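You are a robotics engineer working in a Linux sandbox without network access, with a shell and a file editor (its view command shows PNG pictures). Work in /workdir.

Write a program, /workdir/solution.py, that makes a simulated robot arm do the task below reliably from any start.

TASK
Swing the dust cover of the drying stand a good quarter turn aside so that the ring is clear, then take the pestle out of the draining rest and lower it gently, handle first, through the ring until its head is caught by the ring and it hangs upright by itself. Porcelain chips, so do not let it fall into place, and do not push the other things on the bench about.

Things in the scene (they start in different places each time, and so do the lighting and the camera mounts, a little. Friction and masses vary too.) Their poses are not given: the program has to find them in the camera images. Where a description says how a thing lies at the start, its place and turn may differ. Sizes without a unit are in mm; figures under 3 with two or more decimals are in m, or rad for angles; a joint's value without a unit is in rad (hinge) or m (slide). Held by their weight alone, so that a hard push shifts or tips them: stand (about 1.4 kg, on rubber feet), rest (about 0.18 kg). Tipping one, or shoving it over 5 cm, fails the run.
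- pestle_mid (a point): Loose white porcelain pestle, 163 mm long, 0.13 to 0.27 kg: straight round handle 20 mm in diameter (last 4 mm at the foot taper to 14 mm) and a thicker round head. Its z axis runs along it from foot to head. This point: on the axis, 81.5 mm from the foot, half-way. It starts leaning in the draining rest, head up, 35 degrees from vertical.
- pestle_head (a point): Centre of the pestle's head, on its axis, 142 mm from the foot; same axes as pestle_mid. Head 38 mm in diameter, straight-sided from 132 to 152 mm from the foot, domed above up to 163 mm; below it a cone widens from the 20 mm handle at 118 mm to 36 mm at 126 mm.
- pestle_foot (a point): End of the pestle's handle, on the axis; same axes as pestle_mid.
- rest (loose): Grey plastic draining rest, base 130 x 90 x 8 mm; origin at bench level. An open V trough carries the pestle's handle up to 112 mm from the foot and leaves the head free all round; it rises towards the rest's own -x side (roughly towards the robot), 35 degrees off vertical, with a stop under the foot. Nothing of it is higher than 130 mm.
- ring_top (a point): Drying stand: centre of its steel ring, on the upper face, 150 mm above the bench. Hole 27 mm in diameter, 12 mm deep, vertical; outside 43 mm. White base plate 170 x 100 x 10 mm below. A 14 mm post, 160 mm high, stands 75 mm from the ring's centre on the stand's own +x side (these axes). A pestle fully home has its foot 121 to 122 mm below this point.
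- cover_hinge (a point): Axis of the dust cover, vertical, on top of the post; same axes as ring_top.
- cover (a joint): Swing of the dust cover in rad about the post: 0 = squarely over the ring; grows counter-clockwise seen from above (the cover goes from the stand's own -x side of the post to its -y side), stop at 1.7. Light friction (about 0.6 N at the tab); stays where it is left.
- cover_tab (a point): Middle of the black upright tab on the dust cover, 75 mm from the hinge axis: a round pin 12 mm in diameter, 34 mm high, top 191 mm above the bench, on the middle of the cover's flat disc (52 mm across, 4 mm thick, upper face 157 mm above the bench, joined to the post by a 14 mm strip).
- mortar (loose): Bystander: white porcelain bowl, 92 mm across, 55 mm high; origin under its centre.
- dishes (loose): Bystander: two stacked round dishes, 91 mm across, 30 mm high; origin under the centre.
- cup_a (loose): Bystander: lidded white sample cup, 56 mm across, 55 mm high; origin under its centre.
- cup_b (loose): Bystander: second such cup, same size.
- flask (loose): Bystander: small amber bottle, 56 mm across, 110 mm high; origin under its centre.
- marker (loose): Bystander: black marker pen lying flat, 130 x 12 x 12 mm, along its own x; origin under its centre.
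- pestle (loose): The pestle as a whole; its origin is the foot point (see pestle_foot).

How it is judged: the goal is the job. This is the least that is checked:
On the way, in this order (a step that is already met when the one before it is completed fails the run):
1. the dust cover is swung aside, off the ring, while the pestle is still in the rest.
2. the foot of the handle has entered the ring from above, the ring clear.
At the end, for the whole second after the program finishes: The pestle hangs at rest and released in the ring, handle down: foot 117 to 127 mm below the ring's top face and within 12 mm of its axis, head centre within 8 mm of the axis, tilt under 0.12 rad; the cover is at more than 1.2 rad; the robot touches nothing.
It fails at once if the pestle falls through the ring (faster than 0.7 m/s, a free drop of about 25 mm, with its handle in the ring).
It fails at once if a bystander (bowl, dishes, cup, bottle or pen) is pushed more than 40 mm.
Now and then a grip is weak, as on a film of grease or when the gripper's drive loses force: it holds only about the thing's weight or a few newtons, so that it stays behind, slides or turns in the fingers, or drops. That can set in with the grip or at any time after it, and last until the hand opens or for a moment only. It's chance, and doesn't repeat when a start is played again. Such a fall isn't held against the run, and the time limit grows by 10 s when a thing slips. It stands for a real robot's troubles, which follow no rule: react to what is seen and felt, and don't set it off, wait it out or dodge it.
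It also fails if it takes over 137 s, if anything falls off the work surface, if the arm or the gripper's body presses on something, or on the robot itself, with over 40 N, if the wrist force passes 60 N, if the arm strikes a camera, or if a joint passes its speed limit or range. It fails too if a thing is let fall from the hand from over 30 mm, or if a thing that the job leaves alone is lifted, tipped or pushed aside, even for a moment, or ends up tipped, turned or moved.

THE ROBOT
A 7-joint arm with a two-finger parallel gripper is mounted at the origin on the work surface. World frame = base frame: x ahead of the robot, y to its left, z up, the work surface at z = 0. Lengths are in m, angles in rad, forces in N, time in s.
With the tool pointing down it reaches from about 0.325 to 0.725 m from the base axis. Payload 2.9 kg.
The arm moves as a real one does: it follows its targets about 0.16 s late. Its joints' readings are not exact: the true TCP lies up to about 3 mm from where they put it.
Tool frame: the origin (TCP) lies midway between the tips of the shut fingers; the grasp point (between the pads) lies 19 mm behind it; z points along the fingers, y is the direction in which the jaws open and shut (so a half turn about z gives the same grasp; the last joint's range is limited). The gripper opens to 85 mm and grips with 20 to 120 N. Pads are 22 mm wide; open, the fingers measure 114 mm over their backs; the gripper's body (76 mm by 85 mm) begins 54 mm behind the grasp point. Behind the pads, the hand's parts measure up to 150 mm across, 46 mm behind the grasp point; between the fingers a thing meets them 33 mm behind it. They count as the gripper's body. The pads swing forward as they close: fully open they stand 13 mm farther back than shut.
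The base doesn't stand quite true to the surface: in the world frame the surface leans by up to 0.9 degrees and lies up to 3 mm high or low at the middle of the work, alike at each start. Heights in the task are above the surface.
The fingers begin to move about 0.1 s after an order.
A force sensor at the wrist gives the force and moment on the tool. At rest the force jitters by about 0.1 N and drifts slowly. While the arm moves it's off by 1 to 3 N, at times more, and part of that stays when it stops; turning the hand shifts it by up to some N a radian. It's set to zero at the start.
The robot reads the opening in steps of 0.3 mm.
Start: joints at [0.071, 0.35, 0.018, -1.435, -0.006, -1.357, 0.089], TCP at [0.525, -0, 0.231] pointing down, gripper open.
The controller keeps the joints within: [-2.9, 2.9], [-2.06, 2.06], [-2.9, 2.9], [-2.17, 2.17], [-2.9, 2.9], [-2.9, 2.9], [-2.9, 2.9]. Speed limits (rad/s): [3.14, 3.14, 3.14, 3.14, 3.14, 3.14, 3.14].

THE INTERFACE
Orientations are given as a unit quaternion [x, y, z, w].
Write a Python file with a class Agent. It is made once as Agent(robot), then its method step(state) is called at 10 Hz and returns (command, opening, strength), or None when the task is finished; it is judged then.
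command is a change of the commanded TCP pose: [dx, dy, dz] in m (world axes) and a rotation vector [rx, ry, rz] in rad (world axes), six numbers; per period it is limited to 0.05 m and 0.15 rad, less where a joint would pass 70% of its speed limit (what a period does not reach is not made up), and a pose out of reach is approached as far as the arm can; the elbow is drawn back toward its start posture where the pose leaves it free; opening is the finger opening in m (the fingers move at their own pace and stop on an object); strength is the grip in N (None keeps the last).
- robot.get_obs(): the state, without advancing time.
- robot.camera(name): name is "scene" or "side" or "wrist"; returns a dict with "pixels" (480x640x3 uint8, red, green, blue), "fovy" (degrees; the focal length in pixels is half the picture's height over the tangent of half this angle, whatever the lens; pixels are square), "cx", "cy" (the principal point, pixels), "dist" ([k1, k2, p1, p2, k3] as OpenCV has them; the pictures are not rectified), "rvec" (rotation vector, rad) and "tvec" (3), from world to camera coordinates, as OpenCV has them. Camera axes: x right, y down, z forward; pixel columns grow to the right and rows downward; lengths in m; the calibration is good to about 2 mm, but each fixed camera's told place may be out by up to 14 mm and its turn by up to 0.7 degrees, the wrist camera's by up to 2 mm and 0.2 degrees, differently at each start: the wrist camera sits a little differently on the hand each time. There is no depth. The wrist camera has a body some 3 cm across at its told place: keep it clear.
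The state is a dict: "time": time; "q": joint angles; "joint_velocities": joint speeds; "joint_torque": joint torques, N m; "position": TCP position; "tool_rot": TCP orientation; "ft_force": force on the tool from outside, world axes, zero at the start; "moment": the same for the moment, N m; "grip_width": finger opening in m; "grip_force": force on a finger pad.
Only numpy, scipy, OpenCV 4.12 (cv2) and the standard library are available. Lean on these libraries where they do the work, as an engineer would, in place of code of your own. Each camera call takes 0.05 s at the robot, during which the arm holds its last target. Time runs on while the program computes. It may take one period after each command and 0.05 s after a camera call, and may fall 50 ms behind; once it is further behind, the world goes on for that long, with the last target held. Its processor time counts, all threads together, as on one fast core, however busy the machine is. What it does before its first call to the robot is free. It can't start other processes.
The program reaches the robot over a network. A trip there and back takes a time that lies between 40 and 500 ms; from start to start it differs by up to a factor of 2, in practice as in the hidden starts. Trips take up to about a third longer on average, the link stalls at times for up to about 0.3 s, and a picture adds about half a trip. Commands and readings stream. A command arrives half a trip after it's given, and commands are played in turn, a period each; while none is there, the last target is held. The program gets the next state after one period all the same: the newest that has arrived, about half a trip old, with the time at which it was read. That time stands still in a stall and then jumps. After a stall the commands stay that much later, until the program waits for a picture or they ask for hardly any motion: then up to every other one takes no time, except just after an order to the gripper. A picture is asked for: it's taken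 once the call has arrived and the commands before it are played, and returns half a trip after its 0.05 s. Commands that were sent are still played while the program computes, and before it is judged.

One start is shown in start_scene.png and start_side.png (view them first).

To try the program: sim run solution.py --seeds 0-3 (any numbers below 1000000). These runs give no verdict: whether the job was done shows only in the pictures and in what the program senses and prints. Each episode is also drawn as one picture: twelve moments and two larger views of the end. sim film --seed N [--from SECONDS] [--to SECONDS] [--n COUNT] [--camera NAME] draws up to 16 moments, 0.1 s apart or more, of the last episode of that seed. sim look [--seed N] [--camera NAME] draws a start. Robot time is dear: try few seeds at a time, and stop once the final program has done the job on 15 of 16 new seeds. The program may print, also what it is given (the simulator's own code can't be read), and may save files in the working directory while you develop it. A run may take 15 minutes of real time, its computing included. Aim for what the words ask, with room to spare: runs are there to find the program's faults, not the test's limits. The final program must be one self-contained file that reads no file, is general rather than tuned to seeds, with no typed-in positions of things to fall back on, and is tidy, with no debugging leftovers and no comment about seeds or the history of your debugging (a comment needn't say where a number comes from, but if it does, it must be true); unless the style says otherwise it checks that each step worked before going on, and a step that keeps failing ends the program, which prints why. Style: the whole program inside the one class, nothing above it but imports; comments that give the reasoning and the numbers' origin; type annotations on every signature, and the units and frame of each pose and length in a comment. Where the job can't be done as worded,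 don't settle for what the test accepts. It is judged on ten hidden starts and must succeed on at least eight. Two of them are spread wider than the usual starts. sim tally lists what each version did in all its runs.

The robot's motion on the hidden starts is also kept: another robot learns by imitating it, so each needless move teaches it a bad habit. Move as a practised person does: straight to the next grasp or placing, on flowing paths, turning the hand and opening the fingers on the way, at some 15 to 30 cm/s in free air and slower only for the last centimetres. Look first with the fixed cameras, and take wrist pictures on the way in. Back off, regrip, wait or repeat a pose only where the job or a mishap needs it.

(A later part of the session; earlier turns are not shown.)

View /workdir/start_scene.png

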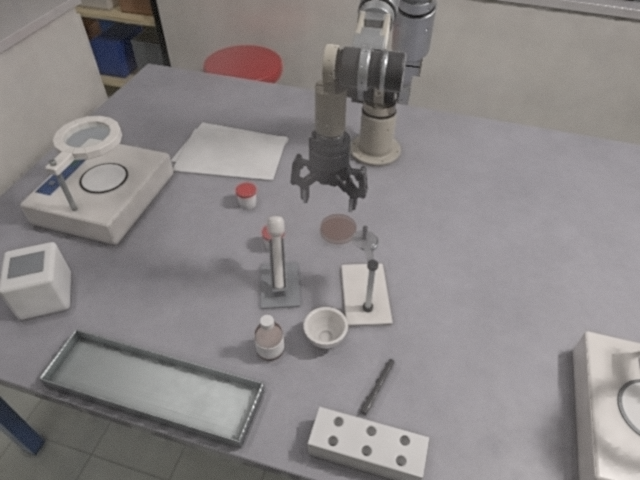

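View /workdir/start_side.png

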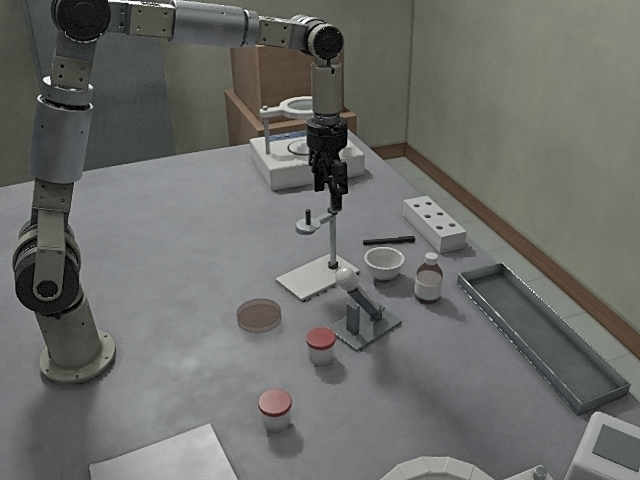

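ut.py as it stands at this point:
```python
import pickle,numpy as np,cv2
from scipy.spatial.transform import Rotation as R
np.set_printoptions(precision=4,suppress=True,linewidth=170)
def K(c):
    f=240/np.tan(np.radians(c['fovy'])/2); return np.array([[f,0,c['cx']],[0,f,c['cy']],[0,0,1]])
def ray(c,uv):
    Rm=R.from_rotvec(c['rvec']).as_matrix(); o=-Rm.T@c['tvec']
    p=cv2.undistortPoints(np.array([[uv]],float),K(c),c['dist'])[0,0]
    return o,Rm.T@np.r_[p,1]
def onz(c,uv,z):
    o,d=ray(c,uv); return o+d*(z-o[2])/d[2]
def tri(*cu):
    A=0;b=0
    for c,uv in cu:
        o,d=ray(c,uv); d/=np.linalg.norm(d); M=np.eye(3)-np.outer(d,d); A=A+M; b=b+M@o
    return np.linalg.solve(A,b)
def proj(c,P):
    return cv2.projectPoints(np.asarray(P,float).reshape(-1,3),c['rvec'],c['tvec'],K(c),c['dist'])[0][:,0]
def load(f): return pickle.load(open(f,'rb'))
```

```bash
cd /workdir; cat > solution.py <<'E'
from typing import Any, Generator, Sequence

import cv2
import numpy as np
from scipy.interpolate import BSpline
from scipy.ndimage import maximum_filter
from scipy.spatial.transform import Rotation


class Agent:
    """Swings the dust cover aside and hangs the pestle in the ring of the drying stand.

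    Things are found by matching the outlines of simple solid models to the edges in a picture:
    roughly in the fixed cameras, then finely in the wrist camera on the way in. The job is one
    generator that yields a command per period; a step that keeps failing raises RuntimeError.

    Units are m, rad, N and s, except that models are typed in mm. A pose is [x, y, z, yaw, roll,
    pitch] (intrinsic Z-X-Y angles), in the world frame unless its comment says otherwise. A thing's
    pose has a seventh number, the cover's swing, which only the stand uses. The frames are:
      hand:   the tool frame turned half round its x: origin at the TCP, z towards the wrist, jaws
              along y, camera on the +x side. All its angles are 0 when it points straight down.
      stand:  origin at ring_top, x towards the post, z up.
      pestle: origin at the head's centre, z from foot to head. Leaning, its pitch is negative.
    """

    Part = tuple[np.ndarray, int, float, bool]  # convex corners (m, own frame), shade, weight, swings
    View = dict[str, np.ndarray]
    Motion = Generator[np.ndarray, None, None]
    Attempt = Generator[np.ndarray, None, bool]

    # From the task's description.
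    PERIOD = 0.1                                 # s
    START = np.array([0.525, 0, 0.231, 0, 0, 0])  # commanded hand pose at the start, world
    HINGE = np.array([0.075, 0, 0])              # m, stand frame; the tab is as far from it as the ring
    RING_HEIGHT = 0.150                          # m above the bench
    FOOT = 0.142                                 # m from the head's centre to the foot
    SEATED = 0.0205                              # m from the ring's top up to the hanging head's centre
    REST_LEAN = np.radians(35)                   # rad from vertical
    BENCH_LEAN = np.radians(86)                  # rad, lying on head (19 mm radius) and handle (10 mm)
    REST_HEIGHT = 0.144                          # m, bench to the head's centre in the rest (from pictures)

    CRUISE = 0.27       # m/s in free air
    TURN_RATE = 1.1     # rad/s, well inside the 1.5 rad/s that a command allows
    RAMP = 7            # periods; the arm was seen to sway with a 0.7 s period, which such a ramp cancels
    COVER_OPEN = 1.62   # rad: a good quarter turn, with the tab still 6 mm short of its stop
    GRIP_DEPTH = 0.011  # m of fingertip past the head's centre; keeps the pads 5 mm off ring and bench
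    HOVER = 0.025       # m from the ring's top up to the foot, more than the head can slide in the pads
    CARRY = 0.060       # m, the same in transit: 19 mm over the tab
    WIDE = 0.062        # m of opening: 12 mm to spare on each side of the head
    SHUT = 0.033        # m, just under the head, so emptied fingers cannot shut and butt on top of it
    EMPTY = 0.035       # m; a narrower reading means that the head has left the pads

    def __init__(self, robot: Any) -> None:
        self.robot = robot
        cv2.setNumThreads(1)
        self.build_models()
        self.state: dict[str, Any] = {}
        self.target = self.START.copy()   # commanded hand pose, world
        self.opening = 0.030              # m: 9 mm to spare on each side of the tab
        self.strength = 25.0              # N
        self.holding = False
        self.stand = np.zeros(7)          # pose, world
        self.pestle = np.zeros(7)         # pose, world, where it was last seen lying or leaning
        self.in_hand = np.zeros(7)        # pestle's pose, hand frame
        self.mount = np.eye(4)            # hand frame to wrist camera frame, m
        self.first_views: list[Agent.View] = []
        self.script = self.job()

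    def step(self, state: dict[str, Any]) -> tuple[np.ndarray, float, float] | None:
        self.state = state
        try:
            return next(self.script), self.opening, self.strength
        except StopIteration:
            print('Done: the pestle hangs in the ring.')
        except RuntimeError as reason:
            print(f'Stopped: {reason}.')
        return None

    # ---------------------------------------------------------------- the job

    def job(self) -> Motion:
        self.first_views = [self.picture(name) for name in ('scene', 'side')]
        yaws = np.radians(np.arange(-90, 91, 10))  # both things face roughly towards the robot
        self.stand, stand_match = self.survey(
            self.stand_model, np.array([0, 0, self.RING_HEIGHT, 0, 0, 0, 0.15]), yaws, self.first_views)
        self.pestle, rest_match = self.survey(
            self.rest_model, np.array([0, 0, self.REST_HEIGHT, 0, 0, -self.REST_LEAN, 0]), yaws, self.first_views)
        if min(stand_match, rest_match) < 0.35:
            raise RuntimeError('the fixed cameras do not show both the stand and the pestle')
        yield from self.open_cover()

        for _ in range(6):
            if not (yield from self.look_at_pestle()):
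                yield from self.search_bench()
            elif (yield from self.grasp()):
                lowered = (yield from self.carry()) and (yield from self.lower())
                where = self.measured()
                self.holding, self.opening = False, self.WIDE
                if lowered or np.linalg.norm(where[:2] - self.stand[:2]) < 0.04:
                    if (yield from self.leave_hanging()):
                        return
                    yield from self.search_bench()
                elif np.linalg.norm(where[:2] - self.pestle[:2]) > 0.06:
                    yield from self.search_bench()
                # Otherwise it was lost on lifting, and is looked for first where it came from.
        raise RuntimeError('the pestle is still not in the ring after six tries')

    def open_cover(self) -> Motion:
        """Leads the tab round between loosely set pads.

        Some 4 N sideways at the tab would tip the stand (14 N of weight, 50 mm half width, 175 mm
        up), so the tab is not clamped: it stays free to slide along the pads, to or from the hinge.
        """
        skew = 0.45  # rad by which the hand leads the cover at first and trails it at last, to turn less
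        for _ in range(3):
            above = self.at_tab(self.stand[6], 0.075, skew)
            yield from self.travel([self.raised(above, 0.02), above])
            view = yield from self.look()
            guesses = [np.r_[self.stand[:6], swing] for swing in self.stand[6] + np.arange(-0.3, 0.31, 0.075)]
            found = self.search(self.stand_model, guesses, self.shifts(0.032, 0.008), view)
            found, match = self.fit(self.stand_model, found, (.01, .01, .01, .1, .015, .015, .1), view)
            if match < 0.45:
                continue
            self.stand = found

            # The tips run 11 mm above the disc. The tab trails the hand by its play, 3.5 mm of 75.
            swings = np.linspace(self.stand[6], self.COVER_OPEN + 0.05, 9)
            arc = [self.at_tab(a, 0.018, s) for a, s in zip(swings, np.linspace(skew, -skew, 9))]
            self.opening = 0.018
            yield from self.move([self.raised(arc[0], 0.035), self.raised(arc[0], 0.01), *arc], 0.14)
            view = yield from self.look()
            guesses = [np.r_[self.stand[:6], swing] for swing in np.arange(0, 1.71, 0.05)]
            found = self.search(self.stand_model, guesses, self.shifts(0.004, 0), view)
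            self.stand, match = self.fit(self.stand_model, found, (.003, .003, .003, .02, .003, .003, .1), view)
            if match > 0.35 and self.stand[6] > 1.5:
                self.opening = self.WIDE
                return
            self.opening = 0.030
            yield from self.move([self.raised(self.target, 0.06)], limit=np.inf)
        raise RuntimeError('the dust cover could not be swung aside')

    def look_at_pestle(self) -> Attempt:
        """Brings the hand to 70 mm before the grasp and measures the pestle from there."""
        lying = self.pestle[5] < -1.0
        # A fallen pestle is first looked at from above everything on the bench.
        for distance in (0.2, 0.07) if lying else (0.07,):
            pose = self.backed(self.plan_grasp(), distance)
            if np.linalg.norm(pose[:2] - self.target[:2]) > 0.1:
                # The hand leaves upwards, and crosses 50 mm above the tab, the highest thing about.
                rise = max(self.stand[2] + 0.1 - self.target[2], 0)
                yield from self.travel([self.raised(self.target, rise), self.backed(pose, 0.04), pose])
            else:
                yield from self.travel([pose])
            view = yield from self.look()
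            turns = np.arange(-0.48, 0.49, 0.06) if lying else np.arange(-0.24, 0.25, 0.06)
            guesses = [self.pestle + (0, 0, 0, turn, 0, 0, 0) for turn in turns]
            found = self.search(self.pestle_model if lying else self.rest_model, guesses,
                                self.shifts(0.036, 0.008), view)
            sigma = (.01, .01, .01, .1, 1e-4, .1 if lying else .02, 1)
            found, match = self.fit(self.pestle_model, found, sigma, view)
            if match < 0.42:
                return False
            self.pestle = found
        return True

    def grasp(self) -> Attempt:
        """Takes the pestle by the straight part of its head, as all below that goes into the ring."""
        pose = self.plan_grasp()
        # A light grip slips before the wrist is overloaded; a lying pestle's leverage needs twice as much.
        self.strength = 50.0 if self.pestle[5] < -1.0 else 25.0
        if (yield from self.move([self.backed(pose, 0.05), self.backed(pose, 0.035), pose], 0.15, 8.0)):
            self.opening = self.SHUT
            yield from self.hold(3)
            # While the fingers close the arm is still, so camera and hand poses belong together.
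            view = self.picture('wrist')
            self.mount = view['pose'] @ self.frame(self.measured())
            for _ in range(6):
                if self.state['grip_width'] < 0.040:
                    break
                yield from self.hold(1)
            if self.EMPTY < self.state['grip_width'] < 0.040:
                self.holding = True
                self.in_hand = self.grip_pose(self.pestle[5] - pose[5])
                self.measure_grip(view)
                return True
        print('The grasp missed; trying again.')
        self.opening = self.WIDE
        yield from self.hold(2)
        yield from self.move([self.backed(pose, 0.07)], limit=np.inf)
        return False

    def carry(self) -> Attempt:
        """Lifts the pestle out and stands it upright on the way to the ring, in one arch."""
        turn, _ = self.plan_turn(self.in_hand, self.target[3])
        over = self.at_ring(turn, self.CARRY)
        top = self.raised(self.target, over[2] - self.target[2])
        # From the bench it must first rise past the other things.
        lift = [self.raised(self.target, 0.12)] if self.pestle[5] < -1.0 else []
        if (yield from self.move([*lift, top, over, self.at_ring(turn, self.HOVER)], 0.25)):
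            return True
        if not self.lost():
            raise RuntimeError('the pestle struck something on the way to the ring')
        print('The pestle slipped out of the fingers.')
        return False

    def lower(self) -> Attempt:
        """Threads the handle through the ring and sets the head down. False if the grip is lost."""
        home = self.SEATED - self.FOOT  # m, height of the hanging foot over the ring's top
        for _ in range(5):
            # Ring and pestle are measured in the same picture, so the camera's errors cancel.
            view = yield from self.look()
            if self.lost():
                break
            self.measure_grip(view)
            self.measure_ring(view)
            turn = self.pose_of(np.linalg.inv(self.frame(self.stand)) @ self.frame(self.target)
                                @ self.frame(self.in_hand), 0)[3]
            hover = self.at_ring(turn, self.HOVER)
            if np.linalg.norm(hover[3:] - self.target[3:]) > 0.1 or np.linalg.norm(hover[:2] - self.target[:2]) > 0.012:
                print('The pestle has shifted in the fingers; setting it upright again.')
                turn, _ = self.plan_turn(self.in_hand, self.target[3])
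                yield from self.move([self.at_ring(turn, self.CARRY), self.at_ring(turn, self.HOVER)], 0.15)
                continue

            free = self.state['ft_force'][2]  # N, world z, with the pestle's weight in the hand
            path = [self.at_ring(turn, height) for height in (0.015, 0.005, home + 0.002)]
            seat = self.at_ring(turn, home)
            if not (yield from self.move(path, 0.10, 6.0)) and not self.lost():
                # Within 22 mm of home it is the head, slid down in the pads, that has met the ring.
                if self.target[2] - seat[2] > 0.022:
                    print('The handle caught on the ring; backing out.')
                    yield from self.move([hover], 0.10, np.inf)
                    continue
                yield from self.hold(6)
            if (yield from self.touch_down(seat, free)):
                return True
            if self.lost():
                break
            yield from self.move([hover], 0.10, np.inf)
        else:
            raise RuntimeError('the pestle could not be seated in the ring')
        print('The pestle slipped out of the fingers.')
        return False

    def touch_down(self, seat: np.ndarray, free: float) -> Attempt:
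        """Creeps down until the ring takes the weight; seat is the hand pose (world) where it should.

        The force is heard of up to 0.6 s late, so 4 mm/s keeps the overrun to about 2 mm, and that
        is taken back before letting go. The pestle weighs at least 1.3 N.
        """
        lowest = seat[2] - 0.005  # m, world: here the pads would meet the ring
        for _ in range(int((self.target[2] - lowest) / 0.0004) + 6):
            if self.lost():
                break
            if self.state['ft_force'][2] - free > 1.3 and self.state['position'][2] < self.target[2] + 0.005:
                yield self.command(self.raised(self.target, self.state['position'][2] - self.target[2]))
                yield from self.hold(1)
                return True
            yield self.command(self.raised(self.target, max(-0.0004, lowest - self.target[2])))
        return False

    def leave_hanging(self) -> Attempt:
        """Draws the opening hand back and checks that the pestle hangs in the ring."""
        yield from self.hold(1)
        yield from self.move([self.backed(self.target, 0.06)], 0.2, np.inf)
        view = yield from self.look()
        hanging = np.r_[self.stand[:2], self.stand[2] + self.SEATED, self.stand[3:6], 0]
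        found = self.search(self.pestle_model, [hanging], self.shifts(0.004, 0.003), view)
        found, match = self.fit(self.pestle_model, found, (.003, .003, .003, 1e-4, .03, .03, 1), view)
        return bool(match > 0.3 and np.linalg.norm(found[:3] - hanging[:3]) < 0.008)

    def search_bench(self) -> Motion:
        """Finds a fallen pestle among the edges that have appeared since the first pictures."""
        print('Looking for the pestle on the bench.')
        for _ in range(3):
            yield from self.hold(8)  # lets it roll out
            views = [self.picture(name) for name in ('scene', 'side')]
            for view, first in zip(views, self.first_views):
                change = view['grey'] - first['grey'] * np.median(view['grey'] / (first['grey'] + 1))
                changed = cv2.dilate((abs(change) > 12).astype(np.uint8), np.ones((7, 7), np.uint8))
                view['field'] *= changed[..., None]
            lying = np.array([0, 0, 0.019, 0, 0, -self.BENCH_LEAN, 0])  # on the head's 19 mm radius
            found, match = self.survey(self.pestle_model, lying, np.radians(np.arange(-180, 180, 7.5)), views)
            if match > 0.4:
                self.pestle = found
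                return
        raise RuntimeError('the pestle was dropped and cannot be found')

    # ---------------------------------------------------------------- choosing hand poses

    def at_tab(self, swing: float, height: float, skew: float) -> np.ndarray:
        """Hand pose (world) on the tab's axis, `height` m over the ring's top, jaws `skew` rad off the arc."""
        point = self.swung(np.array([0, 0, height]), swing)
        return np.r_[(self.frame(self.stand) @ np.r_[point, 1])[:3], self.stand[3] + swing + skew, 0, 0]

    def at_ring(self, turn: float, height: float) -> np.ndarray:
        """Hand pose (world) that has the foot `height` m over the ring's top, the pestle turned `turn` rad."""
        pestle = self.frame(self.stand) @ self.frame(np.array([0, 0, height + self.FOOT, turn, 0, 0]))
        return self.pose_of(pestle @ np.linalg.inv(self.frame(self.in_hand)), self.azimuth(self.stand))

    def grip_pose(self, pitch: float) -> np.ndarray:
        """The pestle's pose in the hand frame for a grasp as planned."""
        return np.array([0, 0, self.GRIP_DEPTH, 0, 0, pitch, 0])

    def plan_grasp(self) -> np.ndarray:
        """Hand pose (world) for the grasp, jaws level and across the pestle.

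        What the hand does not tilt here it must tilt at the ring, so both ends are weighed. A hand
        20 degrees off the pestle's axis shares the tilt and shows the camera the whole handle; a
        lying pestle is taken 20 degrees off vertical, which keeps the body above the 55 mm cups.
        """
        ahead = self.azimuth(self.pestle)
        # The last joint (2.9 rad) follows the hand's yaw from the arm's direction.
        yaw = ahead + np.clip((self.pestle[3] - ahead + np.pi) % (2 * np.pi) - np.pi, -2.7, 2.7)
        best = max(self.pestle[5] + np.radians(20), -np.radians(20))
        pitches = best + np.radians(np.arange(-20, 21, 5))
        poses = [self.backed(np.r_[self.pestle[:3], yaw, 0, pitch], -self.GRIP_DEPTH) for pitch in pitches]
        strains = self.strain(self.frame(np.array(poses)))
        costs = [strain + abs(pitch - best) + self.plan_turn(self.grip_pose(self.pestle[5] - pitch), yaw)[1]
                 for strain, pitch in zip(strains, pitches)]
        choice = int(np.argmin(costs))
        if strains[choice] > 4:
            raise RuntimeError('the pestle lies where the hand cannot get at its head')
        return poses[choice]

    def plan_turn(self, in_hand: np.ndarray, yaw: float) -> tuple[float, float]:
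        """The least awkward turn (rad, stand frame) of the upright pestle, and its cost.

        The pestle is round, so any turn will do: the one nearest to the hand's yaw (rad, world)
        is taken unless the arm could not reach it or the hand would come too near the cover.
        """
        ahead = self.azimuth(self.stand)
        yaws = np.clip(yaw + np.radians(np.arange(-270, 271, 10)), ahead - 2.4, ahead + 2.4)
        costs = 0.3 * abs(yaws - yaw)
        poses = np.zeros((len(yaws), 6))  # pestle, stand frame
        poses[:, 3] = yaws - self.stand[3]
        for poses[:, 2] in (self.SEATED, self.FOOT + self.HOVER):
            costs += self.strain(self.frame(self.stand) @ self.frame(poses) @ np.linalg.inv(self.frame(in_hand)))
        return float(poses[costs.argmin(), 3]), float(costs.min())

    def strain(self, hands: np.ndarray) -> np.ndarray:
        """Cost of hand frames (n x 4 x 4, world): 1 for each 10 mm out of easy reach or into the stand."""
        # Fitted to joint readings: the shoulder is 0.228 m up and the wrist 0.313 m behind the TCP,
        # and the elbow lets them be 0.38 to 0.81 m apart.
        span = np.linalg.norm(hands[:, :3, 3] + 0.313 * hands[:, :3, 2] - (0, 0, 0.228), axis=1)
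        excess = np.maximum(0.41 - span, 0) + np.maximum(span - 0.76, 0)
        # Balls round the body, the knuckles, the camera and the flange: centre (hand frame), radius, m.
        balls = np.array([(0, 0, .095, .05), (0, .05, .065, .03), (0, -.05, .065, .03),
                          (.068, .021, .142, .03), (0, 0, .17, .05), (0, 0, .25, .05)])
        centres = np.einsum('nij,bj->nbi', hands[:, :3, :3], balls[:, :3]) + hands[:, None, :3, 3]
        # Points up the post, on the tab and on the ring, stand frame, m; all are given a 15 mm radius.
        points = np.array([*(self.HINGE + (0, 0, z) for z in (-0.1, -0.05, 0)), (0, 0, -0.006),
                           *(self.swung(np.array([0, 0, z]), self.COVER_OPEN) for z in (0.005, 0.035))])
        stand = self.frame(self.stand)
        gaps = np.linalg.norm(centres[:, :, None] - (points @ stand[:3, :3].T + stand[:3, 3]), axis=3)
        overlap = np.maximum(balls[:, 3:] + 0.015 - gaps, 0).max(axis=(1, 2))
        return (excess + overlap) / 0.01

    # ---------------------------------------------------------------- moving

    def move(self, via: Sequence[np.ndarray], speed: float = CRUISE, limit: float = 12.0) -> Attempt:
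        """Flows from the target past the hand poses `via` (world) to the last one, at `speed` m/s.

        Gives up if the grip is lost, or if the wrist force changes by over `limit` N; in that case
        the target goes back to where the force was felt.
        """
        points = np.array([self.target, *via])
        degree = min(2, len(via))
        knots = np.r_[[0] * degree, np.linspace(0, 1, len(points) - degree + 1), [1] * degree]
        path = BSpline(knots, points, degree)(np.linspace(0, 1, 300))
        steps = np.diff(path, axis=0)
        clock = np.r_[0, np.cumsum(np.maximum(np.linalg.norm(steps[:, :3], axis=1) / speed,
                                              np.linalg.norm(steps[:, 3:], axis=1) / self.TURN_RATE))]
        pace = np.convolve(np.ones(max(2, int(np.ceil(clock[-1] / self.PERIOD)))), np.ones(self.RAMP))
        before, held = self.state['ft_force'], self.holding and not self.lost()
        for time in np.cumsum(pace) / pace.sum() * clock[-1]:
            last = self.target
            yield self.command(np.array([np.interp(time, clock, column) for column in path.T]))
            if np.linalg.norm(self.state['ft_force'] - before) > limit:
                for pose in np.linspace(self.target, self.measured(), 5)[1:]:
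                    yield self.command(pose)
                return False
            if held and self.lost():
                stride = self.target - last
                if stride[2] > -0.002:  # runs out smoothly, unless it is going down onto something
                    for share in (0.7, 0.4, 0.15):
                        yield self.command(self.target + share * stride)
                return False
        return True

    def travel(self, via: Sequence[np.ndarray]) -> Motion:
        """A move through air that should be free."""
        if not (yield from self.move(via)):
            raise RuntimeError('the hand struck something on its way')

    def hold(self, periods: int) -> Motion:
        for _ in range(periods):
            yield np.zeros(6)

    def command(self, pose: np.ndarray) -> np.ndarray:
        """The change (m and rotation vector, world) that makes the hand pose `pose` the target."""
        turn = Rotation.from_euler('ZXY', pose[3:]) * Rotation.from_euler('ZXY', self.target[3:]).inv()
        change = np.r_[pose[:3] - self.target[:3], turn.as_rotvec()]
        self.target = pose
        return change

    def measured(self) -> np.ndarray:
        """Hand pose (world) by the newest joint readings."""
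        hand = np.eye(4)
        hand[:3, :3] = Rotation.from_quat(self.state['tool_rot']).as_matrix() * (1, -1, -1)
        hand[:3, 3] = self.state['position']
        return self.pose_of(hand, self.target[3])

    def lost(self) -> bool:
        return self.holding and self.state['grip_width'] < self.EMPTY

    def look(self) -> Generator[np.ndarray, None, View]:
        """Takes a wrist picture at the end of a move, and checks that the arm got there."""
        view = self.picture('wrist')
        for _ in range(8):
            miss = self.measured() - self.target
            if np.linalg.norm(miss[:3]) < 0.005 and np.linalg.norm(miss[3:]) < 0.025:
                return view
            yield from self.hold(1)
        # The controller drops what it cannot reach, so its target is where the arm has stopped.
        self.target = self.measured()
        return view

    # ---------------------------------------------------------------- frames

    @staticmethod
    def frame(pose: np.ndarray) -> np.ndarray:
        """4 x 4 matrix (m) of a pose, or a stack of them for a stack of poses."""
        matrix = np.zeros((*pose.shape[:-1], 4, 4))
        matrix[..., :3, :3] = Rotation.from_euler('ZXY', pose[..., 3:6]).as_matrix()
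        matrix[..., :3, 3] = pose[..., :3]
        matrix[..., 3, 3] = 1
        return matrix

    @staticmethod
    def pose_of(matrix: np.ndarray, near: float) -> np.ndarray:
        """Pose of a 4 x 4 matrix (m), with its yaw within half a turn of `near` (rad)."""
        yaw, roll, pitch = Rotation.from_matrix(matrix[:3, :3]).as_euler('ZXY')
        return np.r_[matrix[:3, 3], near + (yaw - near + np.pi) % (2 * np.pi) - np.pi, roll, pitch]

    @staticmethod
    def azimuth(pose: np.ndarray) -> float:
        """Direction (rad, world) from the robot's base to a pose."""
        return float(np.arctan2(pose[1], pose[0]))

    @staticmethod
    def raised(pose: np.ndarray, height: float) -> np.ndarray:
        """A hand pose moved `height` m along the world's z."""
        return pose + (0, 0, height, 0, 0, 0)

    def backed(self, pose: np.ndarray, distance: float) -> np.ndarray:
        """A hand pose (world) moved `distance` m along its own z, away from the fingertips."""
        return np.r_[pose[:3] + distance * self.frame(pose)[:3, 2], pose[3:]]

    def swung(self, points: np.ndarray, swing: float) -> np.ndarray:
        """Points of the cover (m, stand frame) after a swing (rad) about the hinge."""
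        cos, sin = np.cos(swing), np.sin(swing)
        return (points - self.HINGE) @ np.array([[cos, sin, 0], [-sin, cos, 0], [0, 0, 1]]) + self.HINGE

    # ---------------------------------------------------------------- models

    def build_models(self) -> None:
        """Each model is a list of convex parts, in mm in the thing's frame; earlier parts hide later ones.

        A part's shade is 1 if it is brighter than what is round it, -1 if darker, 0 if that depends
        on the light. Sizes that the task does not give were measured in pictures, and round parts
        are made a little slimmer than given because they look faceted.
        """
        lathe, box = self.lathe, self.box
        self.stand_model = [
            (lathe([(5.8, 7), (5.8, 41)]), -1, 1.0, True),                    # tab
            (lathe([(11.6, 2), (11.6, 12)], 75), -1, 1.0, False),             # cap of the post
            (lathe([(25.7, 3), (25.7, 7)]), 0, 1.0, True),                    # disc
            (box((20, 70), (-7, 7), (3, 7)), 0, 0.5, True),                   # strip
            (lathe([(13.5, 0)]), 0, 1.0, False),                              # hole
            (lathe([(21.5, 0), (21.5, -12)]), 0, 1.0, False),                 # ring
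            (box((20, 70), (-6, 6), (-10, 0)), 0, 0.5, False),                # arm of the ring
            (lathe([(7, -130), (7, 5)], 75), 0, 0.3, False),                  # post
            (lathe([(11.5, -140), (11.5, -132)], 75), -1, 1.0, False),        # collar
            (box((-54.7, 114.7), (-49.7, 49.7), (-140,)), 1, 1.0, False)]     # top of the plate
        head = lathe([(10, -24), (17.9, -16), (18.8, -10), (18.8, 10), (16, 16), (9, 20), (0, 21)])
        handle = lathe([(7, -142), (9.9, -138), (9.9, -24)])
        self.pestle_model = [(head, 0, 1.0, False), (handle, 0, 1.0, False)]
        level = Rotation.from_euler('y', self.REST_LEAN)  # from level axes at the head to the pestle's
        trough = np.vstack([box((0,), (-17, 17), (-142, -30)), box((-18,), (0,), (-142, -30))])
        self.rest_model = [
            (head, 0, 1.0, False), (handle, 1, 1.0, False), (trough, -1, 1.0, False),
            (level.apply(box((11, 23), (-10, 10), (-136, -76))), -1, 1.0, False),   # prop
            (level.apply(box((-16, 114), (-45, 45), (-136,))), 0, 1.0, False)]      # top of the base

    @staticmethod
    def lathe(profile: Sequence[tuple[float, float]], x: float = 0.0) -> np.ndarray:
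        """Corners (m) of a round part on an upright axis at x, from (radius, z) pairs, all in mm."""
        a = np.linspace(0, 2 * np.pi, 32, endpoint=False)
        return np.vstack([np.c_[x + r * np.cos(a), r * np.sin(a), np.full(32, z)] for r, z in profile]) / 1000

    @staticmethod
    def box(xs: Sequence[float], ys: Sequence[float], zs: Sequence[float]) -> np.ndarray:
        """Corners (m) at every combination of the coordinates given in mm."""
        return np.array([(x, y, z) for x in xs for y in ys for z in zs]) / 1000

    # ---------------------------------------------------------------- seeing

    def picture(self, name: str) -> View:
        shot = self.robot.camera(name)
        self.state = self.robot.get_obs()
        return self.make_view(shot)

    @staticmethod
    def make_view(shot: dict[str, Any]) -> View:
        """Rectifies a picture and finds its edges.

        'pose' maps the world to the camera frame (m) and 'matrix' maps it to pixels. 'field' holds
        each pixel's edge direction, without and with its sign; an edge counts half at 2 grey levels
        a pixel, just above the noise, so faint and strong edges weigh nearly alike.
        """
        focal = 240 / np.tan(np.radians(shot['fovy']) / 2)
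        lens = np.array([[focal, 0, shot['cx']], [0, focal, shot['cy']], [0, 0, 1]])
        maps = cv2.initUndistortRectifyMap(lens, np.asarray(shot['dist']), None, lens, (640, 480), cv2.CV_32FC1)
        grey = cv2.cvtColor(shot['pixels'].astype(np.float32), cv2.COLOR_RGB2GRAY)
        grey = cv2.GaussianBlur(cv2.remap(grey, *maps, cv2.INTER_LINEAR, borderMode=cv2.BORDER_REPLICATE), (0, 0), 0.8)
        gx, gy = (cv2.Sobel(grey, cv2.CV_32F, *order, scale=1 / 8) for order in ((1, 0), (0, 1)))
        gx, gy = (gx, gy) / np.sqrt(gx * gx + gy * gy + 2.0 ** 2)
        pose = np.eye(4)
        pose[:3] = np.c_[Rotation.from_rotvec(shot['rvec']).as_matrix(), shot['tvec']]
        return {'grey': grey, 'field': cv2.merge([gx * gx - gy * gy, 2 * gx * gy, gx, gy]),
                'free': np.ones_like(grey), 'pose': pose, 'matrix': lens @ pose[:3]}

    def measure_grip(self, view: View) -> None:
        """Updates the pestle's pose in the hand: between flat pads it can only slide and pitch."""
        view = {**view, 'matrix': view['matrix'] @ np.linalg.inv(view['pose']) @ self.mount}
        sigma = (.003, .002, .003, .02, .02, .03, 1)
        held, held_match = self.fit(self.pestle_model, self.in_hand, sigma, view, (4, 3, 2))
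        guesses = [np.r_[self.grip_pose(0)[:5], pitch, 0] for pitch in self.in_hand[5] + np.arange(-0.8, 0.81, 0.03)]
        slides = self.box(np.arange(-12, 13, 2), (0,), np.arange(-22, 7, 2))
        moved, moved_match = self.fit(self.pestle_model, self.search(self.pestle_model, guesses, slides, view), sigma, view)
        if moved_match > max(held_match + 0.05, 0.3):
            self.in_hand = moved
        elif held_match > 0.3:
            self.in_hand = held

    def measure_ring(self, view: View) -> None:
        """Updates the stand's pose from what the held pestle leaves of it in the picture."""
        to_image = view['matrix'] @ np.linalg.inv(view['pose']) @ self.mount @ self.frame(self.in_hand)
        for corners, *_ in self.pestle_model:
            cv2.fillConvexPoly(view['free'], cv2.convexHull(self.project(to_image, corners).astype(np.int32)), 0)
        view['free'] = cv2.erode(view['free'], np.ones((7, 7), np.uint8))
        found = self.search(self.stand_model, [self.stand], self.shifts(0.008, 0), view)
        found, match = self.fit(self.stand_model, found, (.002, .002, .001, .01, .003, .003, .05), view, (5, 3, 2, 2))
        if match > 0.25:
            self.stand = found
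        if self.stand[6] < 1.3:
            raise RuntimeError('the dust cover has been knocked back')

    def survey(self, model: Sequence[Part], template: np.ndarray, yaws: np.ndarray,
               views: Sequence[View]) -> tuple[np.ndarray, float]:
        """Pose (world) and match of a thing anywhere in reach, at the template's height and tilt.

        The two fixed cameras may disagree by 40 mm, so each is fitted on its own, near a place that
        both favour, and the results are averaged.
        """
        xs, ys = np.arange(0.22, 0.76, 0.0125), np.arange(-0.52, 0.53, 0.0125)  # m, world
        grid = np.stack(np.meshgrid(xs, ys, template[2:3], indexing='ij'), -1)[:, :, 0]
        scores = np.zeros((2, len(yaws), len(xs), len(ys)), np.float32)
        for score, view in zip(scores, views):
            field = cv2.GaussianBlur(view['field'], (0, 0), 2.0)
            # One outline serves a third of the bench, over which the line of sight changes little.
            for columns in np.array_split(np.arange(len(ys)), 3):
                places = grid[:, columns].reshape(-1, 3)
                middle = places.mean(axis=0)
                for layer, yaw in zip(score, yaws):
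                    layer[:, columns] = self.match(model, np.r_[middle, yaw, template[4:]], places - middle,
                                                   view['matrix'], field, 8).reshape(len(xs), -1)
        total = scores[0] + maximum_filter(scores[1], (3, 7, 7))
        best = (template, -1.0)
        for _ in range(4):
            k, i, j = np.unravel_index(total.argmax(), total.shape)
            near = np.zeros(total.shape, bool)
            near[max(k - 1, 0):k + 2, max(i - 3, 0):i + 4, max(j - 3, 0):j + 4] = True
            total[near] = -1
            fits = []
            for score, view in zip(scores, views):
                k, i, j = np.unravel_index(np.where(near, score, -1).argmax(), total.shape)
                fits.append(self.fit(model, np.r_[grid[i, j], yaws[k], template[4:]],
                                     (.02, .02, .001, .2, .002, .002, .1), view, (5, 3, 2), 3))
            poses, matches = zip(*fits)
            if np.mean(matches) > best[1]:
                best = (np.average(poses, axis=0, weights=np.maximum(matches, 0.01) ** 2), float(np.mean(matches)))
        return best

    @staticmethod
    def shifts(across: float, up: float) -> np.ndarray:
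        """Offsets (m, world): a 4 mm grid out to `across`, on the levels 0 and plus or minus `up`."""
        steps = np.arange(-across, across + 1e-6, 0.004)
        return np.stack(np.meshgrid(steps, steps, np.unique([-up, 0, up])), -1).reshape(-1, 3)

    def search(self, model: Sequence[Part], guesses: Sequence[np.ndarray], shifts: np.ndarray, view: View) -> np.ndarray:
        """The best of the guessed poses, each tried at every shift (m, in the frame of the poses)."""
        field = cv2.GaussianBlur(view['field'], (0, 0), 3.0)
        scores = np.array([self.match(model, guess, shifts, view['matrix'], field, 10) for guess in guesses])
        i, j = np.unravel_index(scores.argmax(), scores.shape)
        return guesses[i] + np.r_[shifts[j], 0, 0, 0, 0]

    def match(self, model: Sequence[Part], pose: np.ndarray, shifts: np.ndarray, matrix: np.ndarray,
              field: np.ndarray, gap: float) -> np.ndarray:
        """For each shift (m) of the pose, how well the outline lies on edges: 1 is perfect, 0 is chance."""
        points, _, normals, (shade, weight, _) = self.outline(model, pose, matrix, gap)
        nx, ny = normals.T
        wanted = np.c_[nx * nx - ny * ny, 2 * nx * ny, -shade * nx, -shade * ny] * (weight / (1 + abs(shade)))[:, None]
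        to_image = matrix @ self.frame(pose)
        base = (points @ to_image[:, :3].T + to_image[:, 3]).T.astype(np.float32)
        u, v, w = base[:, None] + (matrix[:, :3] @ shifts.T).astype(np.float32)[..., None]
        seen = cv2.remap(field, u / w, v / w, cv2.INTER_NEAREST)
        return seen.reshape(len(shifts), -1) @ wanted.ravel().astype(np.float32) / weight.sum()

    def fit(self, model: Sequence[Part], guess: np.ndarray, sigma: Sequence[float], view: View,
            reaches: Sequence[int] = (8, 5, 3, 2, 2), gap: float = 4) -> tuple[np.ndarray, float]:
        """Pulls the outline onto the edges within each reach (pixels) in turn; gives pose and match.

        sigma (m and rad) says how far each of the pose's numbers may be from the guess.
        """
        pose, prior = guess.copy(), np.array(sigma, float) ** -2
        for reach in reaches:
            points, pixels, normals, (shade, weight, swings) = self.outline(model, pose, view['matrix'], gap)
            offset, trust = self.find_edges(view, pixels, normals, shade, reach)
            nudge = 1e-5
            moved = [self.project(view['matrix'] @ frame, points) for frame in self.frame(pose[:6] + nudge * np.eye(6))]
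            moved.append(self.project(view['matrix'] @ self.frame(pose),
                                      np.where(swings[:, None], self.swung(points, nudge), points)))
            slope = ((np.array(moved) - pixels) * normals).sum(axis=2).T / nudge
            change = np.zeros(7)
            for _ in range(6):  # Cauchy weights let go of shadows and of what the fingers hide
                weighted = slope.T * (weight * trust / (1 + ((offset - slope @ change) / (reach / 4)) ** 2))
                change = np.linalg.solve(weighted @ slope + np.diag(prior), weighted @ offset + prior * (guess - pose))
            pose += change
        return pose, float(self.match(model, pose, np.zeros((1, 3)), view['matrix'], view['field'], gap)[0])

    @staticmethod
    def find_edges(view: View, pixels: np.ndarray, normals: np.ndarray, shade: np.ndarray,
                   reach: int) -> tuple[np.ndarray, np.ndarray]:
        """Offset (pixels, outwards) from each outline point to its likeliest edge, and a trust of 0 to 1."""
        steps = np.arange(-reach - 1, reach + 1.1, 0.5)
        across = pixels[:, None] + steps[:, None] * normals[:, None]
        along = normals[:, None, ::-1] * (1, -1)  # averaging along the edge lifts a faint one out of the noise
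        profile = np.mean([cv2.remap(view['grey'], (across + side * along).astype(np.float32), None, cv2.INTER_LINEAR,
                                     borderMode=cv2.BORDER_REPLICATE) for side in (-1.3, 0, 1.3)], axis=0)
        drop = profile[:, :-2] - profile[:, 2:]
        drop = np.where(shade[:, None] == 0, abs(drop), np.maximum(drop * shade[:, None], 0))
        inner, peak, outer, steps = drop[:, :-2], drop[:, 1:-1], drop[:, 2:], steps[2:-2]
        merit = ((peak >= inner) & (peak > outer)) * np.sqrt(peak) * np.exp(-0.5 * (steps / reach) ** 2)
        best = np.arange(len(pixels)), merit.argmax(axis=1)
        inner, peak, outer, found = inner[best], peak[best], outer[best], merit[best] > 0
        offset = steps[best[1]] + 0.25 * (inner - outer) / np.minimum(inner - 2 * peak + outer, -1e-6)
        free = cv2.remap(view['free'], pixels[:, None].astype(np.float32), None, cv2.INTER_NEAREST)[:, 0]
        return found * offset, found * free * peak ** 2 / (peak ** 2 + 3.0 ** 2)

    def outline(self, model: Sequence[Part], pose: np.ndarray, matrix: np.ndarray,
                gap: float) -> tuple[np.ndarray, np.ndarray, np.ndarray, np.ndarray]:
        """Visible points every `gap` pixels round the parts' silhouettes.

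        Gives the points (m, the thing's frame), their pixels, their outward normals in the picture,
        and three rows with their parts' shade, weight and whether they swing.
        """
        to_image = matrix @ self.frame(pose)
        rows, in_front = [], []
        for corners, shade, weight, swings in model:
            if swings:
                corners = self.swung(corners, pose[6])
            uv = self.project(to_image, corners)
            first = cv2.convexHull(uv.astype(np.float32), returnPoints=False)[:, 0]
            second = np.roll(first, -1)
            sides = uv[second] - uv[first]
            lengths = np.hypot(*sides.T) + 1e-9
            normals = sides[:, ::-1] * (1, -1) / lengths[:, None]
            ends = np.cumsum(lengths)
            stations = np.arange(gap / 2, ends[-1], gap)
            side = np.searchsorted(ends, stations)
            share = ((ends[side] - stations) / lengths[side])[:, None]
            points = corners[first[side]] * share + corners[second[side]] * (1 - share)
            pixels = self.project(to_image, points)
            visible = np.ones(len(points), bool)
            for other_normals, other_levels in in_front:
                visible &= (pixels @ other_normals.T - other_levels).max(axis=1) > 1.0
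            in_front.append((normals, (normals * uv[first]).sum(axis=1)))
            traits = np.tile((shade, weight, swings), (len(points), 1))
            rows.append(np.hstack([points, pixels, normals[side], traits])[visible])
        table = np.vstack(rows)
        return table[:, :3], table[:, 3:5], table[:, 5:7], table[:, 7:].T

    @staticmethod
    def project(matrix: np.ndarray, points: np.ndarray) -> np.ndarray:
        """Pixels of points (m) under a 3 x 4 camera matrix."""
        rays = points @ matrix[:, :3].T + matrix[:, 3]
        return rays[:, :2] / rays[:, 2:]
E
cat > devtail.py <<'E'


import pickle as _pk, os as _os, time as _t, inspect as _i
_Base = Agent
class Agent(_Base):
    def __init__(s, robot):
        s.L=[];s.P=[];s.F=[]
        super().__init__(robot)
    def make_view(s, shot):
        s.P.append((shot,s.state,s.target.copy()));v=_Base.make_view(shot);v['id']=len(s.P)-1;return v
    def fit(s, model, guess, sigma, view, *a):
        x,q=super().fit(model,guess,sigma,view,*a)
        who=_i.currentframe().f_back.f_code.co_name
        if who!='survey':
            name=[n for n in ('stand_model','pestle_model','rest_model') if getattr(s,n) is model][0]
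            s.F.append((who,name,view['id'],view['matrix'],x,q,guess,s.state['time']))
        return x,q
    def survey(s,*a):
        x,q=super().survey(*a);s.F.append(('survey',[n for n in ('stand_model','pestle_model','rest_model') if getattr(s,n) is a[0]][0],a[3][0]['id'],a[3][0]['matrix'],x,q,x,s.state['time']));return x,q
    def step(s, state):
        t=_t.process_time()
        try: r=super().step(state)
        except Exception: s.dump();raise
        g=s.script;names=[]
        while g is not None and g.gi_frame is not None: names.append(g.gi_code.co_name);g=g.gi_yieldfrom
        s.L.append((state,s.target.copy(),s.opening,'/'.join(names[1:]),_t.process_time()-t))
        if r is None: s.dump()
        elif abs(state['ft_force']).max()>25: s.dump()
        return r
    def dump(s):
        if not hasattr(s,'fn'): s.fn=f'/workdir/data/r_{int(_t.time())%100000}_{_os.getpid()}.pkl';print('LOG',s.fn)
        _pk.dump((s.L,s.P,s.F),open(s.fn,'wb'))
E
cat > dev.sh <<'E'
#!/bin/bash
# usage: dev.sh seeds [extra tail]
cat solution.py devtail.py $2 > dev.py; python3 -m py_compile dev.py || exit 1
sim run dev.py --seeds $1 > last.txt; cat last.txt >> all.txt
python3 - <<'P'
import re,os
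seed=None
for l in open('last.txt'):
    m=re.match(r'seed (\d+):',l)
    if m: seed=m[1]
    m=re.search(r'LOG (\S+)',l)
    if m: os.rename(m[1],f'data/run{seed}.pkl')
    elif 'drawn' not in l and 'printed' not in l: print(l.rstrip().replace('(forces smoothed over 0.04 s; joint_speed as a share of its limit)',''))
P
E
chmod +x dev.sh
cat > show.py <<'E'
import sys,vis
from ut import *
from solution import Agent
A=Agent(None)
def draw(v,M,shape,x,size=480,pad=25):
    o=A.outline(shape,x,M,4)[1];lo=np.clip(o.min(0)-pad,0,[560,400]).astype(int);hi=np.clip(o.max(0)+pad,lo+80,[640,480]).astype(int)
    z=size/max(hi-lo)
    im=cv2.cvtColor(np.clip(cv2.resize(v['grey'][lo[1]:hi[1],lo[0]:hi[0]],None,fx=z,fy=z,interpolation=cv2.INTER_CUBIC),0,255).astype(np.uint8),cv2.COLOR_GRAY2BGR)
    for p in o: cv2.circle(im,tuple(np.round((p-lo+.5)*z-.5).astype(int).tolist()),1,(0,255,0),-1)
    c=np.zeros((size,size,3),np.uint8);im=im[:size,:size];c[:im.shape[0],:im.shape[1]]=im;return c
def fits(seed,pic=True):
    L,P,F=load(f'data/run{seed}.pkl');ims=[]
    for who,name,i,M,x,q,g,t in F:
        print('%5.1f %-15s'%(t,who),'%.2f'%q,np.round(x[:3]*1e3,1),np.round(x[3:],3),'d',np.round((x-g)[:3]*1e3,1))
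        if pic:
            im=draw(A.make_view(P[i][0]),M,getattr(A,name),x);cv2.putText(im,'%s %.2f'%(who,q),(5,20),0,.6,(0,255,255),1);ims.append(im)
    if pic: vis.mosaic(ims[:20],4)
def trace(seed,t0=0,t1=999):
    L,P,F=load(f'data/run{seed}.pkl')
    for st,p,op,n,c in L:
        if t0<=st['time']<=t1: print('%.2f %-28s'%(st['time'],n),np.round(p[:3]*1e3,1),np.round(p[3:],2),np.round((st['position']-p[:3])*1e3,1),np.round(st['ft_force'],1),'%.1f %.0f'%(st['grip_width']*1e3,st['grip_force']),'%.2f'%c if c>.03 else '')
def phases(seed):
    import itertools
    L,P,F=load(f'data/run{seed}.pkl');s=''
    for n,g in itertools.groupby(L,lambda l:l[3]):
        g=list(g);s+='%s %.1f(%d,%.0fN) '%(n,g[0][0]['time'],len(g),max(np.linalg.norm(l[0]['ft_force']) for l in g))
    Q=np.array([l[0]['q'] for l in L]);print(s,'\n q',np.round(Q.min(0),2),np.round(Q.max(0),2))
if __name__=='__main__':
    globals()[sys.argv[1]](*[eval(a) for a in sys.argv[2:]])
E
./dev.sh 0-1; python3 show.py phases 0; python3 show.py fits 0 0;python3 show.py phases 1; python3 show.py fits 1
```

View /workdir/m.png

```text
seed 0: ran (19.43 s, 0.54 s of it while the program computed)
  peaks : {'wrist_N': 6.78, 'joint_speed': 0.32}
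    Done: the pestle hangs in the ring.
seed 1: ran (20.17 s, 0.54 s of it while the program computed)
  peaks : {'wrist_N': 6.21, 'joint_speed': 0.28}
    Done: the pestle hangs in the ring.
2 run
open_cover/travel/move 0.0(14,1N) open_cover/move 2.5(20,3N) look_at_pestle/travel/move 5.0(25,2N) look_at_pestle/look/hold 8.0(1,1N) grasp/move 8.5(12,2N) grasp/hold 9.7(3,1N) carry/move 10.0(26,7N) lower/move 13.1(21,3N) lower/touch_down 15.7(7,3N) lower/touch_down/hold 16.4(1,2N) leave_hanging/hold 16.5(1,1N) leave_hanging/move 16.6(9,2N)  17.5(1,0N)  
 q [-0.47  0.14 -0.06 -1.78 -0.14 -1.87 -1.13] [ 0.38  0.6   0.14 -1.03  0.05 -0.77  0.24]
  0.7 survey          0.76 [ 478.2 -173.   150. ] [-0.447  0.     0.001  0.124] d [0. 0. 0.]
  0.7 survey          0.60 [513.5 170.4 144. ] [ 0.252 -0.    -0.611  0.   ] d [0. 0. 0.]
  2.9 open_cover      0.83 [ 490.  -169.6  143.5] [-0.445  0.022  0.01   0.007] d [-0.3 -0.6  1.6]
  5.4 open_cover      0.73 [ 490.6 -170.4  144.3] [-0.446  0.018  0.009  1.512] d [ 0.6 -0.8  0.8]
  8.5 look_at_pestle  0.81 [524.4 172.3 141.8] [ 0.298 -0.    -0.612  0.   ] d [-1.1 -2.1  5.8]
 10.5 measure_grip    0.72 [ 0.8  0.  13.4] [-0.001 -0.005 -0.347  0.   ] d [0.8 0.  2.4]
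 10.5 measure_grip    0.70 [ 0.7 -0.  13.1] [-0.    -0.004 -0.348  0.   ] d [ 0.7 -0.   2.1]
 13.5 measure_grip    0.61 [-0.1  0.3 12. ] [ 0.    -0.002 -0.34   0.   ] d [-0.9  0.3 -1.3]
 13.5 measure_grip    0.60 [-0.1  0.3 11.9] [ 0.003 -0.003 -0.341  0.   ] d [1.9 0.3 2.9]
 13.5 measure_ring    0.50 [ 489.7 -168.9  144.1] [-0.446  0.02   0.007  1.559] d [-0.9  1.5 -0.3]
 18.0 leave_hanging   0.71 [ 488.4 -170.3  162.8] [-0.446  0.026  0.012  0.   ] d [-1.4 -1.5 -1.8]
open_cover/travel/move 0.0(17,1N) open_cover/move 2.9(18,2N) look_at_pestle/travel/move 5.2(25,2N) grasp/move 8.3(11,1N) grasp/hold 9.9(3,1N) carry/move 10.2(29,7N) lower/move 13.6(21,3N) lower/touch_down 16.3(8,2N) lower/touch_down/hold 17.1(1,2N) leave_hanging/hold 17.1(1,2N) leave_hanging/move 17.3(9,5N)  18.2(1,0N)  
 q [ 0.07  0.09 -0.28 -1.94 -0.11 -1.82 -0.99] [ 0.54  0.54  0.25 -1.08  0.2  -0.73  0.88]
  0.8 survey          0.79 [426.2 294.9 149.9] [ 0.401  0.    -0.     0.255] d [0. 0. 0.]
  0.8 survey          0.67 [ 474.2 -115.3  143.8] [-0.237  0.    -0.611  0.   ] d [0. 0. 0.]
  3.4 open_cover      0.82 [420.1 308.  148.7] [0.394 0.021 0.002 0.232] d [1.9 1.1 6.9]
  5.7 open_cover      0.73 [420.3 307.4 149.2] [ 0.393  0.017 -0.001  1.508] d [ 0.2 -0.6  0.4]
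  8.8 look_at_pestle  0.84 [ 465.  -108.5  139.2] [-0.229  0.    -0.608  0.   ] d [-1.2 -1.2 -4.7]
 10.7 measure_grip    0.77 [ 0.2  1.5 11.5] [-0.006 -0.01  -0.349  0.   ] d [0.2 1.5 0.5]
 10.7 measure_grip    0.78 [-0.1  1.4 11. ] [-0.006 -0.009 -0.352  0.   ] d [3.9 1.4 6. ]
 14.1 measure_grip    0.73 [ 0.5  1.6 11.7] [-0.012 -0.005 -0.346  0.   ] d [0.3 0.1 0.2]
 14.1 measure_grip    0.72 [ 0.4  1.5 11.3] [-0.007 -0.004 -0.349  0.   ] d [4.4 1.5 6.3]
 14.1 measure_ring    0.43 [421.1 310.3 148.8] [ 0.394  0.016 -0.002  1.536] d [ 0.7 -1.1 -0.4]
 18.7 leave_hanging   0.64 [418.4 310.  166.8] [ 0.394  0.007 -0.012  0.   ] d [-2.7 -0.3 -2.5]
```

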